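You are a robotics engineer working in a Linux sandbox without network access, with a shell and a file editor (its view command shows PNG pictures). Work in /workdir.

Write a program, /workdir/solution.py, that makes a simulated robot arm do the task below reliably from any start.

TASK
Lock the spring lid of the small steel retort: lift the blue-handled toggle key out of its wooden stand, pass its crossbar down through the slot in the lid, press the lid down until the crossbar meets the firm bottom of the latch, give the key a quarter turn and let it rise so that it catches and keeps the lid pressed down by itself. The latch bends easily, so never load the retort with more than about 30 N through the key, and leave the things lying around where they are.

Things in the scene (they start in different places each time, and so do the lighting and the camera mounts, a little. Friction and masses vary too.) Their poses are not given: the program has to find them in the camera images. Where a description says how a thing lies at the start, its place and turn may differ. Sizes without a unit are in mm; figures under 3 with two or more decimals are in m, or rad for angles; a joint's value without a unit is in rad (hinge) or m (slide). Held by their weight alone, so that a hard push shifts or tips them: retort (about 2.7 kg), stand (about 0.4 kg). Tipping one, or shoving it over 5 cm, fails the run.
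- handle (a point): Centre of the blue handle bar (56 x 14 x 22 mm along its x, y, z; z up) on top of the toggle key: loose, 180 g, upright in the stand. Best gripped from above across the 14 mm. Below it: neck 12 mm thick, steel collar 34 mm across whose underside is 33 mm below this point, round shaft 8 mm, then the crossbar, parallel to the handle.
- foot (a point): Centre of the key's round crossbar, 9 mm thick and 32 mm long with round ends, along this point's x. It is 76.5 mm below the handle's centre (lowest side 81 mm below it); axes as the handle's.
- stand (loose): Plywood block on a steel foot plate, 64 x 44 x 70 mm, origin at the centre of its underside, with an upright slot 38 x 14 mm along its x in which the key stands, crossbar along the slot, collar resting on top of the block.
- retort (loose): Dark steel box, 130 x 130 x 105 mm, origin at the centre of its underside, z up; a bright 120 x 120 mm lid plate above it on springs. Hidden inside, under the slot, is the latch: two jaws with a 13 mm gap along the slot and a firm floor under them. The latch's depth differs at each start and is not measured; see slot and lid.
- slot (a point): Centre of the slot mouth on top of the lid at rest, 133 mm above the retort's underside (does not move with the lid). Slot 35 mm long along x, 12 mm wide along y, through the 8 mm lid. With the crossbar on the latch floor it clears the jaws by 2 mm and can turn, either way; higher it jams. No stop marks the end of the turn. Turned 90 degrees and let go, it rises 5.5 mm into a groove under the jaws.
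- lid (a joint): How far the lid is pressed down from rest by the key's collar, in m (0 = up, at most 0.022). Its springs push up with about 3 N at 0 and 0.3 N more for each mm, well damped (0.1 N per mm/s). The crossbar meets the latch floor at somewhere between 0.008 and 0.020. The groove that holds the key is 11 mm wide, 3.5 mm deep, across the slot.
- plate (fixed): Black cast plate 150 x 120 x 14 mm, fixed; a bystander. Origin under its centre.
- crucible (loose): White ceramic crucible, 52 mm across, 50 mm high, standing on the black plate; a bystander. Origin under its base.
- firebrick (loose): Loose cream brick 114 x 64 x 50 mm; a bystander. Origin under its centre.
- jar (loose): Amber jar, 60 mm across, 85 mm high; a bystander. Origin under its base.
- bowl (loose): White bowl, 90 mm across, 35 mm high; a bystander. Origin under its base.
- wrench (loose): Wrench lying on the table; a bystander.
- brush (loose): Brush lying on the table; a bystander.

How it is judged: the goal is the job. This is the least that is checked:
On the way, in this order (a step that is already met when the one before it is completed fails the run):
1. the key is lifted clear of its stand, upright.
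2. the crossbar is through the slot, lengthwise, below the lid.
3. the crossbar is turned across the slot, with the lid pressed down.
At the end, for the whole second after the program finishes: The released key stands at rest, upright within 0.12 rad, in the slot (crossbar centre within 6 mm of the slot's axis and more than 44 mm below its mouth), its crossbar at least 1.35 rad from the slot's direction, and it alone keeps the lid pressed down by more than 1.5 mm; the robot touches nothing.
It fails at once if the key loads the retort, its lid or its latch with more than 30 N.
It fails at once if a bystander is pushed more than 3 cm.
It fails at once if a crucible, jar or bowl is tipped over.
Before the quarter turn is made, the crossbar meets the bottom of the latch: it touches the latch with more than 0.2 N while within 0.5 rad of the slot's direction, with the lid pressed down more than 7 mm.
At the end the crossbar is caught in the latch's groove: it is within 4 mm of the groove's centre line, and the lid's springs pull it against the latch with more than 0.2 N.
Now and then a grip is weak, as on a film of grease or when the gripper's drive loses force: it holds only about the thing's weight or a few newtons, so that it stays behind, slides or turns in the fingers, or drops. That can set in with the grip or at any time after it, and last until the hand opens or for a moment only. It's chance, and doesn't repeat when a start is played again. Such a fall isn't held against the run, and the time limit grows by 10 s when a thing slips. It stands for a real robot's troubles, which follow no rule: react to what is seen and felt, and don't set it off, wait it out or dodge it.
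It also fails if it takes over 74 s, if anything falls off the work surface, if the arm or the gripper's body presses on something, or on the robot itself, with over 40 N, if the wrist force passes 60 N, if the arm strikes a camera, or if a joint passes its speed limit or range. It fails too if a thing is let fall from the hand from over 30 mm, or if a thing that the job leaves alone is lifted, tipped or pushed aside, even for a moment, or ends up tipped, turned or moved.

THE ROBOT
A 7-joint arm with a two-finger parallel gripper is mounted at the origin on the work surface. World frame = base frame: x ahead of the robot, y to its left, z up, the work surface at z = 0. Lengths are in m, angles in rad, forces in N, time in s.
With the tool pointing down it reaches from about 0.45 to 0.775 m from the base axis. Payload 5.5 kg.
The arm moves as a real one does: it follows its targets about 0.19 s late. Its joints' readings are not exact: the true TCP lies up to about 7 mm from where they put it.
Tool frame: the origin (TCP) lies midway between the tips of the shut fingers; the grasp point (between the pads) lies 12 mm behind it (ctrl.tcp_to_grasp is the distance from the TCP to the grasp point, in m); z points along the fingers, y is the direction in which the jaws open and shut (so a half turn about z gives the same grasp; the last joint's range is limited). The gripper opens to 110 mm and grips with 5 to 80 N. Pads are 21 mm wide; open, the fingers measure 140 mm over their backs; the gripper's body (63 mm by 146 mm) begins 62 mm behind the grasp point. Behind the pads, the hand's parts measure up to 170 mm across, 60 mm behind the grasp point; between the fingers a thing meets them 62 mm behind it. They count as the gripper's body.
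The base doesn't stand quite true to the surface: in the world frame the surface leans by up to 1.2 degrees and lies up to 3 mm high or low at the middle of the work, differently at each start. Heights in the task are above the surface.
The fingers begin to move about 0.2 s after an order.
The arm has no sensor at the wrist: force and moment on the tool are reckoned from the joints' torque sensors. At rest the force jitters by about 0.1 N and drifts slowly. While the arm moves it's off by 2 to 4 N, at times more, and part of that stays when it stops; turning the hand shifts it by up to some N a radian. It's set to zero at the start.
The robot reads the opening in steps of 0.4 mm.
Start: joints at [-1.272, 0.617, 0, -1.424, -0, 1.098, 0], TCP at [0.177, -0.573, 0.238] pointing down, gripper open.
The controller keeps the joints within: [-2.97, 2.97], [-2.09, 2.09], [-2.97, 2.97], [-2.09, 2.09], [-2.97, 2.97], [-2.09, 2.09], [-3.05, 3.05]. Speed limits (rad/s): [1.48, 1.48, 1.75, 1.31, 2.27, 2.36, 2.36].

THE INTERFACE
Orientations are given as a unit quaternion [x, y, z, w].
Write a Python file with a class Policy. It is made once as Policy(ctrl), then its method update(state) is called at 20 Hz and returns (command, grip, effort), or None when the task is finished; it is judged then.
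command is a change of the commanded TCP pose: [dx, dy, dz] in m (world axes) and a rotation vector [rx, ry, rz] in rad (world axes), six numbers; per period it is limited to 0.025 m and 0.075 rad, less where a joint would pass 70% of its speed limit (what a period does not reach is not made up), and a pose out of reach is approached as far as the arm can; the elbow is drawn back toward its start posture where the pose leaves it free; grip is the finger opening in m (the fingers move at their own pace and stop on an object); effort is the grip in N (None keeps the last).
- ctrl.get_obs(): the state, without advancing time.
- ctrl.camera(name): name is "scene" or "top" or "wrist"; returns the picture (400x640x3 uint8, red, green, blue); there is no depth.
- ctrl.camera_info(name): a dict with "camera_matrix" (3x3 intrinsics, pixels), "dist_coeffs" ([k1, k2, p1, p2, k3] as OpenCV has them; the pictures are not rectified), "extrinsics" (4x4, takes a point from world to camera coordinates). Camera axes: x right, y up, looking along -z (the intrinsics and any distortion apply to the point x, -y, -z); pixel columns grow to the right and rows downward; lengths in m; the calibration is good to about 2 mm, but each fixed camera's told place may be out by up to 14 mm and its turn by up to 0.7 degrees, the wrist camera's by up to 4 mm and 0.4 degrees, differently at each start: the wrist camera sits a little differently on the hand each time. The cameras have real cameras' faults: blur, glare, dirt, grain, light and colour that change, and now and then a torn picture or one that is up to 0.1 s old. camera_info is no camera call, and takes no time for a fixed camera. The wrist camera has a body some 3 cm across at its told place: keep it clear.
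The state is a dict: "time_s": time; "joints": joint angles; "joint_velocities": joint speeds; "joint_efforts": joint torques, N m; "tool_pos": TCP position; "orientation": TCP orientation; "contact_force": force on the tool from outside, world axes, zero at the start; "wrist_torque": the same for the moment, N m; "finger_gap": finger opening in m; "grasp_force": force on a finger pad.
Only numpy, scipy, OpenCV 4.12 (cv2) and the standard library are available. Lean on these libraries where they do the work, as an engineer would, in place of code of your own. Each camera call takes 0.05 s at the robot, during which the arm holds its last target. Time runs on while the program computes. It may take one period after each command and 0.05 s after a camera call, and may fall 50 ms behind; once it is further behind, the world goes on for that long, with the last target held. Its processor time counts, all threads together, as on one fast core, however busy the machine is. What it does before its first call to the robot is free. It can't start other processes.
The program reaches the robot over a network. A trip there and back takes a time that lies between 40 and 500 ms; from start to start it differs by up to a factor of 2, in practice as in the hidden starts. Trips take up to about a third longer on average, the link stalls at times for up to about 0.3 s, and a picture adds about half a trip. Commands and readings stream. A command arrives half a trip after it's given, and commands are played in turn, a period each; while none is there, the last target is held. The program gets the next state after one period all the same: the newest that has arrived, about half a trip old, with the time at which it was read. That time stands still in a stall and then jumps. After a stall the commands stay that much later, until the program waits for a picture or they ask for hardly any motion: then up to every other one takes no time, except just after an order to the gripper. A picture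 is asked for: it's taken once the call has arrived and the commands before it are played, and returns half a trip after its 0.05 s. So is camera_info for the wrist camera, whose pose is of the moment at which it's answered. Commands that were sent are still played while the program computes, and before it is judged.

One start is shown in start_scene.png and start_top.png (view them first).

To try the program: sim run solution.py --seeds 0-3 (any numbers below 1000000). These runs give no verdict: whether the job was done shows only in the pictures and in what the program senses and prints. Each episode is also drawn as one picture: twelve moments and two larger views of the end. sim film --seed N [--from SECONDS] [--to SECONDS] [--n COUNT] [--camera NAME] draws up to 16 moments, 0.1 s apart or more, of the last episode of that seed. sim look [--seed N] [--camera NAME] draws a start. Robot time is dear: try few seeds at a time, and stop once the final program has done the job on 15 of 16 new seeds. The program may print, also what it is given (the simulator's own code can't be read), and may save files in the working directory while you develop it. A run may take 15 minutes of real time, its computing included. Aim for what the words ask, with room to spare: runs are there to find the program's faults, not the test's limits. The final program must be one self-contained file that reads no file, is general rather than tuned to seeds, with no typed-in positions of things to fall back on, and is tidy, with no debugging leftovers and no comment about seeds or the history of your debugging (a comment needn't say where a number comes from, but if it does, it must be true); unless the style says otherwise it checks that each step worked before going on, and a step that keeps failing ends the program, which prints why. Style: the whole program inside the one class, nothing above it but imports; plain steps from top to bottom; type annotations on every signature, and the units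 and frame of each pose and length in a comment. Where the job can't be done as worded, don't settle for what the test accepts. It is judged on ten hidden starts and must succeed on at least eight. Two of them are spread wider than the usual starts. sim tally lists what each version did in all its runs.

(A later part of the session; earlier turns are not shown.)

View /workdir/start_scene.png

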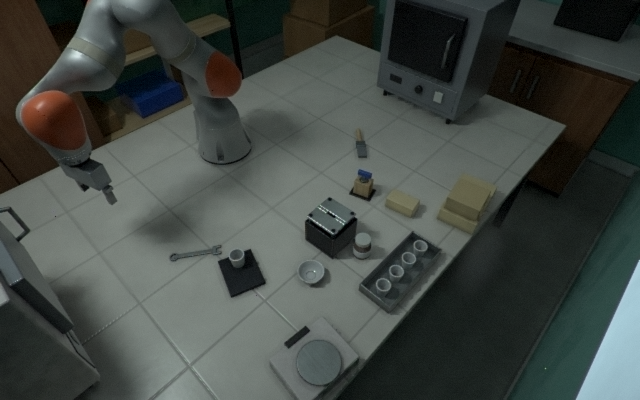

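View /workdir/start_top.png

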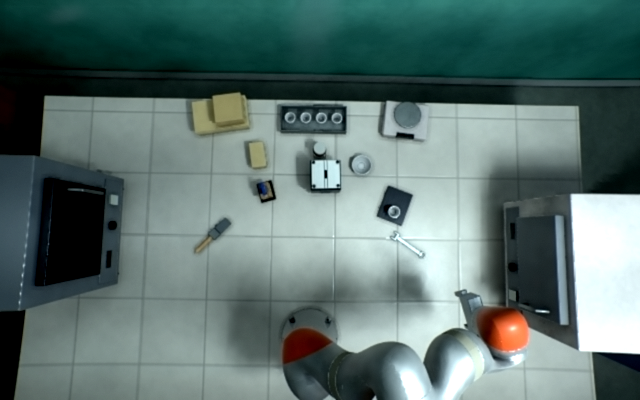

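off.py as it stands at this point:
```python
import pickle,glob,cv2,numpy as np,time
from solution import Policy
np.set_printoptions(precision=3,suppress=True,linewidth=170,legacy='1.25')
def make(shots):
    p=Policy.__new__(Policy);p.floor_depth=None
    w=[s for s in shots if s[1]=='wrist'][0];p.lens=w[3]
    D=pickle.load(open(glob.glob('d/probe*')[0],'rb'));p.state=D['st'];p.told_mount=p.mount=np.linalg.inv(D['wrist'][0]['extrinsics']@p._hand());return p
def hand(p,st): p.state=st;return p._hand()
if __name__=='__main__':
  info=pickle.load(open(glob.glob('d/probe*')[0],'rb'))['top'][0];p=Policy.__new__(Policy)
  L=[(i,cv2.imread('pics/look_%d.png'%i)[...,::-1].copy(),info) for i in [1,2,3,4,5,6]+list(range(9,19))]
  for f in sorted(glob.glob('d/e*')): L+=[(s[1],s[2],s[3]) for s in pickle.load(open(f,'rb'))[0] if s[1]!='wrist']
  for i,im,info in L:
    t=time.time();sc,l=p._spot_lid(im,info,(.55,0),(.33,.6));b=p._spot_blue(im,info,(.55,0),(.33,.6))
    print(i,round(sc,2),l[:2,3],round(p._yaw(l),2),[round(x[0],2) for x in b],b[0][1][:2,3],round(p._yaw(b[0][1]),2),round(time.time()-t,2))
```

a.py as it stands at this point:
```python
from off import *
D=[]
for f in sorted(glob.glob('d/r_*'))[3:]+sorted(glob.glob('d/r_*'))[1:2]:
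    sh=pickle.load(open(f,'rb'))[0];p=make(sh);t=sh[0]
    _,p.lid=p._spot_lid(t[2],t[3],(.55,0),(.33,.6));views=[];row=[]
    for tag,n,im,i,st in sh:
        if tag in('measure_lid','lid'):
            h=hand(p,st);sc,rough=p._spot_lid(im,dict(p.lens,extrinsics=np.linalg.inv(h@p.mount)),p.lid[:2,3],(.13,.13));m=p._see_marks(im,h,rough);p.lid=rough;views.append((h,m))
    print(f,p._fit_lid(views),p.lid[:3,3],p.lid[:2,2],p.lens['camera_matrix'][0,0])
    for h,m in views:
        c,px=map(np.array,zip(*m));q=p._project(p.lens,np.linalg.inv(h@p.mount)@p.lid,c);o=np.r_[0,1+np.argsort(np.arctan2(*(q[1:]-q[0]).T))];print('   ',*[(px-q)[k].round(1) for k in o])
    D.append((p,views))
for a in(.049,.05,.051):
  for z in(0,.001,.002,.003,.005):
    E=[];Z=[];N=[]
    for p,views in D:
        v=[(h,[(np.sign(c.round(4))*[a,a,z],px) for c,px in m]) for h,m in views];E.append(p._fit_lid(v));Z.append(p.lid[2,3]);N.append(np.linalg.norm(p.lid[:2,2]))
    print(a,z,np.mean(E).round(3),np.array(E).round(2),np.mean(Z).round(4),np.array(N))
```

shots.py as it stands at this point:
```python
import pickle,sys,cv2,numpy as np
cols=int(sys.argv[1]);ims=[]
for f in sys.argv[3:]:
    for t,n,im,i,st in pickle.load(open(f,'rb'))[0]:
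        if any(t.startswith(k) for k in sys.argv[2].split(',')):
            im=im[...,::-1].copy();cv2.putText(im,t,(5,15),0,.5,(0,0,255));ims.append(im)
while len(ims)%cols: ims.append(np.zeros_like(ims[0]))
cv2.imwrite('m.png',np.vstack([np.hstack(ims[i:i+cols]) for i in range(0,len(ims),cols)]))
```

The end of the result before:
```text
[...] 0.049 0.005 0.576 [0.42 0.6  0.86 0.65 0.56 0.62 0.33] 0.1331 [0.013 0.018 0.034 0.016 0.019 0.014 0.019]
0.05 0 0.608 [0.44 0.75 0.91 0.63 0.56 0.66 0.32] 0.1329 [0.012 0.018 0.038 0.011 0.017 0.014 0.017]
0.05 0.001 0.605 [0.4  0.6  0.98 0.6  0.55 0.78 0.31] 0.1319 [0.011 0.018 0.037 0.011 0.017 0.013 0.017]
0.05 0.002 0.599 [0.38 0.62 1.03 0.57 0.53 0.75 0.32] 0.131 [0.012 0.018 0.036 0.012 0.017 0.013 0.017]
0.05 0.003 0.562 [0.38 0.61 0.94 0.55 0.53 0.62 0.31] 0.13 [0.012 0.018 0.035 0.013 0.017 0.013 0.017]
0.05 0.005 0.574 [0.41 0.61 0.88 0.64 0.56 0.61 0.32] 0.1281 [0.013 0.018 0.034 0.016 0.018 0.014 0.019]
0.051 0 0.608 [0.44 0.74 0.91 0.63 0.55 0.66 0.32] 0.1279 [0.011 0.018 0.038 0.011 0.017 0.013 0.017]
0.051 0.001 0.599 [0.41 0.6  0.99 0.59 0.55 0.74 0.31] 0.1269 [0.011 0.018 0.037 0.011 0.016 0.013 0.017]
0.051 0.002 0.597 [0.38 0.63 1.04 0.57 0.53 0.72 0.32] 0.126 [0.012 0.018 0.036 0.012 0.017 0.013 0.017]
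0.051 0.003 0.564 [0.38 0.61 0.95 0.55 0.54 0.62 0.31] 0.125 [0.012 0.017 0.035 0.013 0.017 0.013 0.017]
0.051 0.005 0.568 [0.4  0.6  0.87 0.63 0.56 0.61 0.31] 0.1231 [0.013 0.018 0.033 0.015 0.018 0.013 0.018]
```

```bash
cd /workdir; cat > a.py <<'E'
from off import *
def crop(im,pts,obs,w=32,Z=5):
    x,y=np.round(pts.mean(0)).astype(int);o=cv2.copyMakeBorder(im,100,100,100,100,0)[y-w+100:y+w+100,x-w+100:x+w+100].astype(float);o=(255*(o/o.max())**.7).astype(np.uint8)[...,::-1]
    o=cv2.resize(o,None,fx=Z,fy=Z,interpolation=cv2.INTER_CUBIC);f=lambda q:((q-[x-w,y-w]+.5)*Z-.5).round().astype(np.int32)
    cv2.polylines(o,[cv2.convexHull(f(pts))],True,(0,0,255));cv2.polylines(o,[cv2.convexHull(f(pts-pts.mean(0)+obs))],True,(0,255,0));return o
rows=[]
for f in ['d/r_17992232289.pkl','d/r_17992232290.pkl','d/r_17992232680.pkl']:
    sh=pickle.load(open(f,'rb'))[0];p=make(sh);t=sh[0]
    _,p.lid=p._spot_lid(t[2],t[3],(.55,0),(.33,.6));views=[];ims=[]
    for tag,n,im,i,st in sh:
        if tag in('measure_lid','lid'):
            h=hand(p,st);sc,rough=p._spot_lid(im,dict(p.lens,extrinsics=np.linalg.inv(h@p.mount)),p.lid[:2,3],(.13,.13));m=p._see_marks(im,h,rough);p.lid=rough;views.append((h,m));ims.append(im);print(p._yaw(rough),end=' ')
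    p._fit_lid(views);print(p._yaw(p.lid))
    for (h,m),im in list(zip(views,ims))[:2]:
        rows.append(np.hstack([crop(im,p._project(p.lens,np.linalg.inv(h@p.mount)@p.lid,mk),o[1]) for mk,o in zip(p._marks(),m)]))
cv2.imwrite('m.png',np.vstack(rows))
E
python3 a.py
```

View /workdir/m.png

```text
-0.24434609527920612 -0.24434609527920612 -0.24434609527920612 -0.2539012459093094
0.3141592653589793 0.3141592653589793 0.3141592653589793 0.3141592653589793 0.3141592653589793 0.297230820684739
-0.3141592653589793 -0.3141592653589793 -0.3141592653589793 -0.33131876648596204
```

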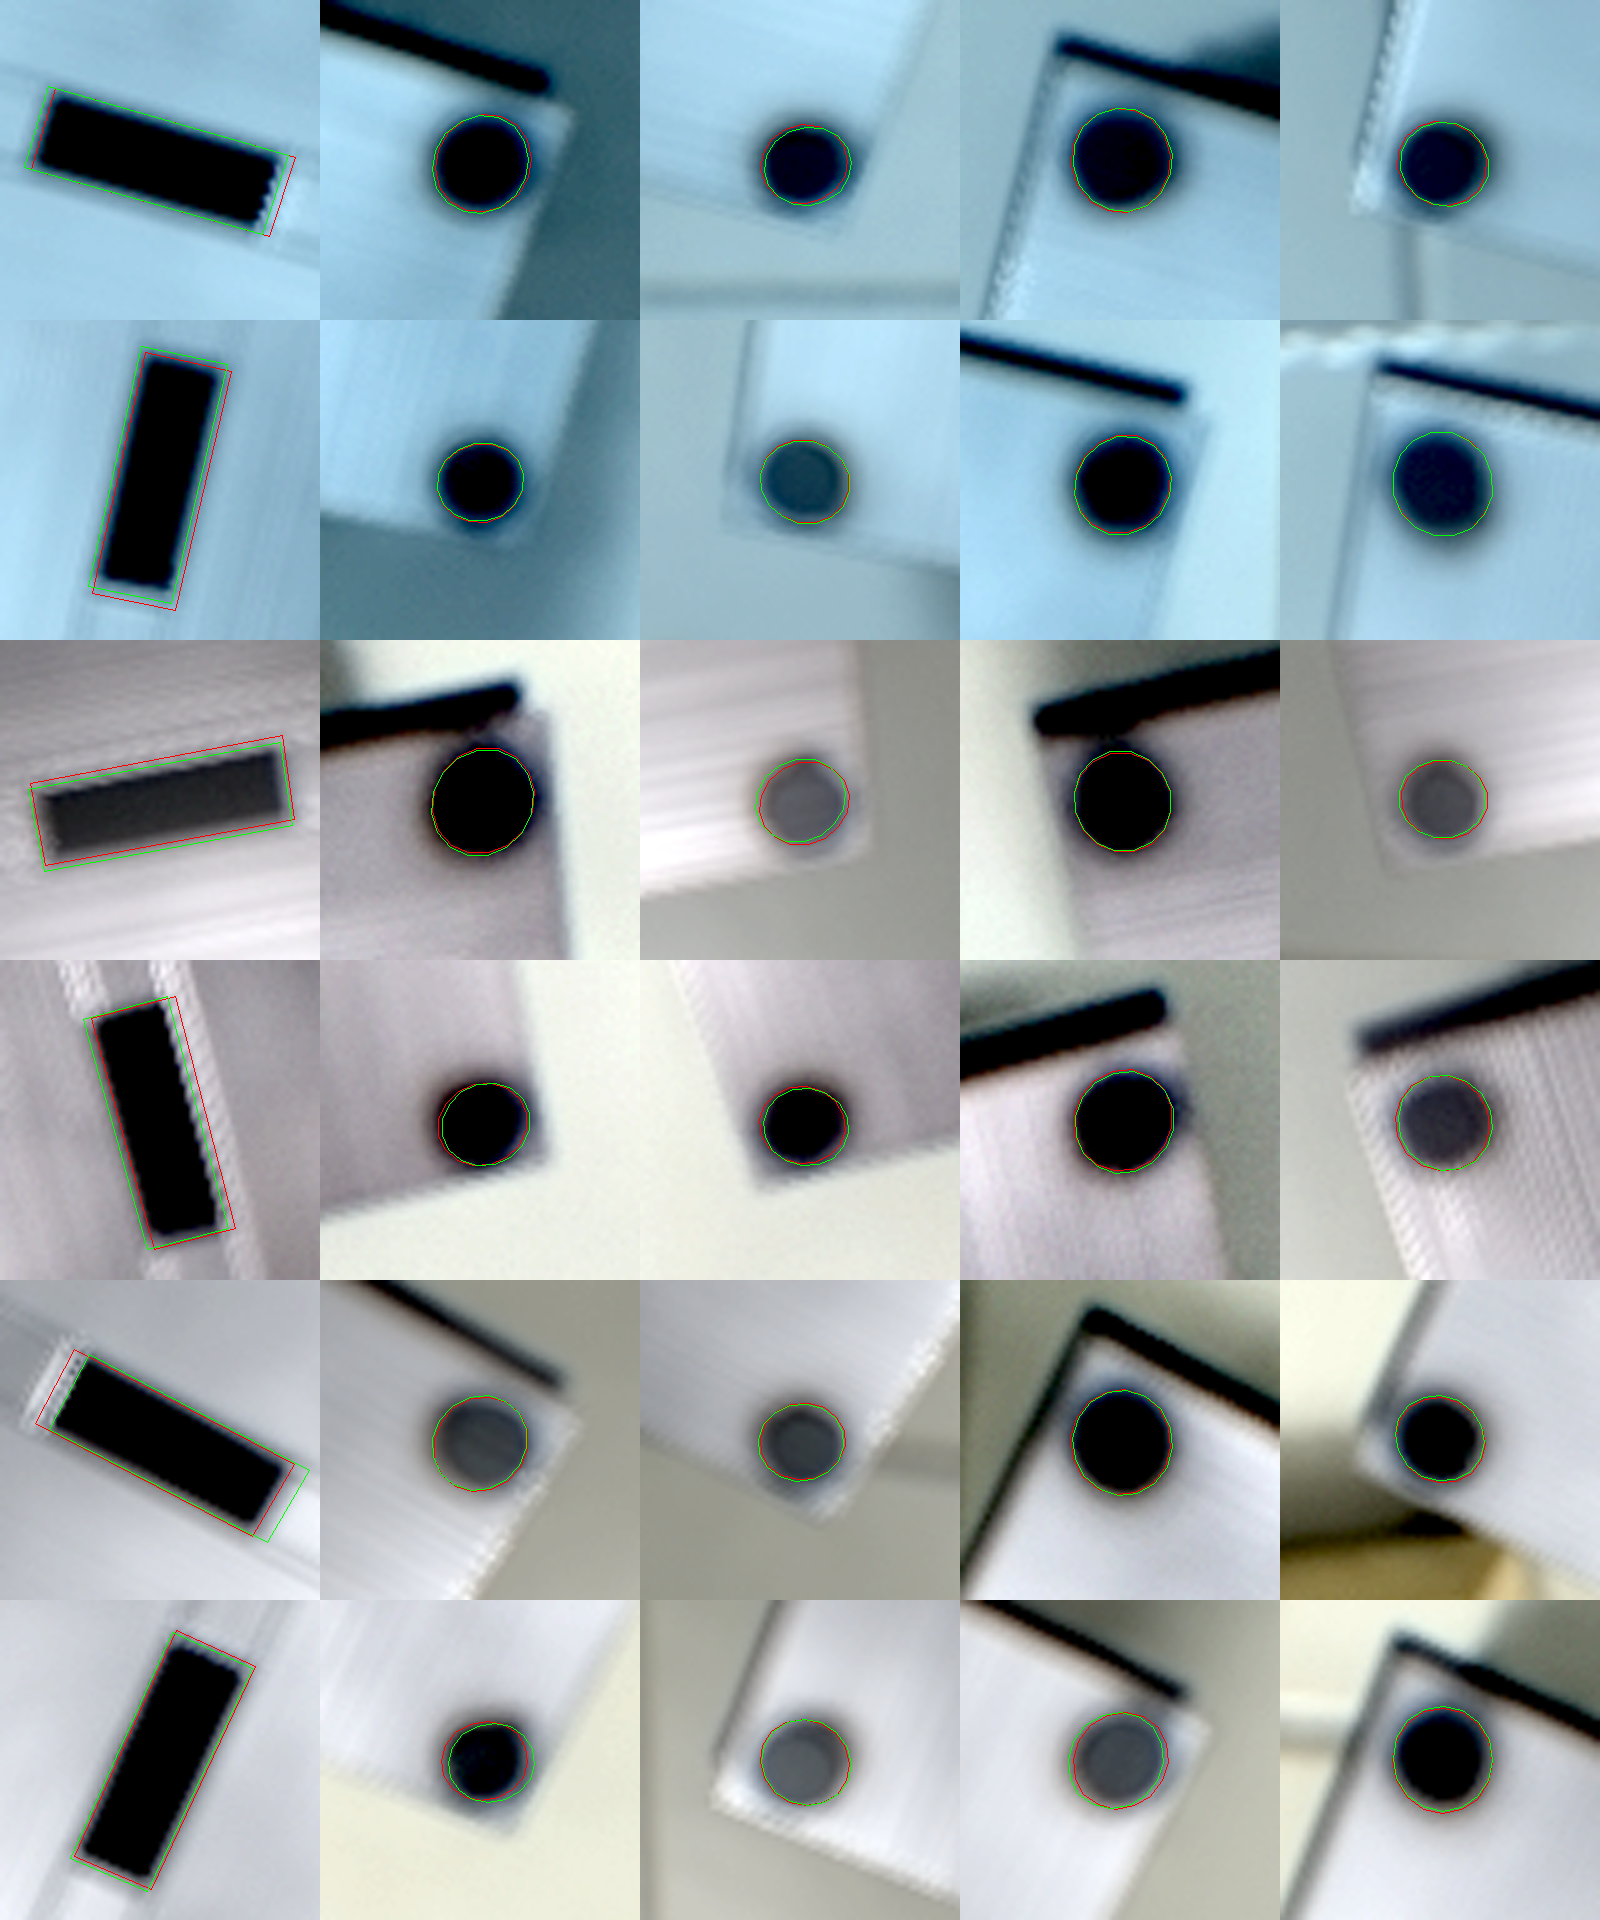

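```bash
cd /workdir; cat > a.py <<'E'
from off import *
for f in sorted(glob.glob('d/r_*')):
    sh=pickle.load(open(f,'rb'))[0];p=make(sh);t=sh[0]
    _,p.lid=p._spot_lid(t[2],t[3],(.55,0),(.33,.6));views=[];row=[]
    for tag,n,im,i,st in sh:
        if tag in('measure_lid','lid'):
            h=hand(p,st);sc,rough=p._spot_lid(im,dict(p.lens,extrinsics=np.linalg.inv(h@p.mount)),p.lid[:2,3],(.13,.13));m=p._see_marks(im,h,rough);p.lid=rough;views.append((h,m))
    p._fit_lid(views);print(f)
    for tag,n,im,i,st in sh:
        h=hand(p,st);d=(.033-.014-(np.linalg.inv(p.lid)@h)[2,3])
        if tag in('press','insert') and d>-.005:
            s=p._see_lid_depth(im,h);n=[len(p._see_marks(im,h,p.lid@p._pose((0,0,-x)),1)) for x in(.002,.007,.013,d)]
            print('  ',tag,round(st['time_s'],1),round(d*1e3,1),s and (round(s*1e3,1),round((d-s)*1e3,1)),n)
E
python3 a.py;python3 shots.py 4 press d/r_17992232289.pkl d/r_17992232387.pkl
```

View /workdir/m.png

```text
d/r_17992230187.pkl
d/r_17992230354.pkl
   insert 25.0 2.2 (4.7, -2.4) [4, 4, 3, 4]
   press 25.9 6.3 (7.9, -1.6) [3, 3, 3, 3]
   press 29.2 10.3 (12.2, -1.9) [2, 4, 3, 4]
   press 32.4 12.1 (13.0, -0.9) [2, 3, 3, 3]
d/r_17992230462.pkl
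   insert 26.0 4.3 (3.8, 0.5) [2, 2, 3, 2]
   press 26.9 8.2 None [1, 1, 1, 1]
   press 30.5 10.4 (9.9, 0.6) [2, 2, 3, 1]
   press 43.3 6.7 (9.3, -2.6) [2, 2, 2, 2]
   press 46.5 7.9 (9.5, -1.6) [1, 2, 2, 2]
d/r_17992232190.pkl
d/r_17992232289.pkl
   insert 26.7 4.6 (3.5, 1.1) [3, 3, 2, 3]
   press 27.9 6.8 (5.8, 1.1) [3, 3, 3, 3]
   press 31.0 10.8 (9.7, 1.2) [3, 3, 3, 3]
   press 34.2 14.8 None [1, 1, 1, 1]
   press 37.6 17.5 None [0, 1, 0, 0]
d/r_17992232290.pkl
d/r_17992232381.pkl
   insert 26.9 4.9 (3.8, 1.1) [2, 2, 1, 1]
   press 28.1 7.3 (4.5, 2.8) [1, 2, 2, 2]
   press 31.4 11.3 (3.8, 7.5) [2, 1, 1, 1]
   press 31.6 11.3 (3.7, 7.7) [2, 1, 2, 1]
   press 38.2 6.4 (5.9, 0.4) [3, 1, 1, 1]
   press 41.5 10.4 (9.8, 0.6) [1, 1, 2, 1]
   press 43.5 11.2 None [1, 1, 1, 2]
d/r_17992232387.pkl
   insert 27.4 2.5 (4.0, -1.6) [2, 2, 3, 2]
   press 28.6 4.8 (6.2, -1.4) [2, 2, 3, 2]
   press 32.2 8.7 (9.9, -1.1) [2, 2, 2, 2]
   press 36.1 12.7 (12.5, 0.2) [2, 2, 1, 1]
   press 39.0 13.9 None [0, 1, 0, 0]
d/r_17992232680.pkl
   insert 27.6 -1.1 (3.5, -4.6) [2, 2, 2, 2]
   press 29.1 1.1 (4.7, -3.6) [2, 3, 2, 2]
   press 32.7 5.2 (4.3, 0.9) [3, 2, 2, 2]
   press 33.0 5.1 (4.3, 0.9) [2, 2, 2, 2]
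   press 39.7 6.3 (6.7, -0.5) [2, 2, 2, 2]
   press 43.4 10.2 (11.1, -0.8) [2, 2, 3, 2]
   press 46.6 11.9 (12.6, -0.7) [2, 2, 3, 2]
```

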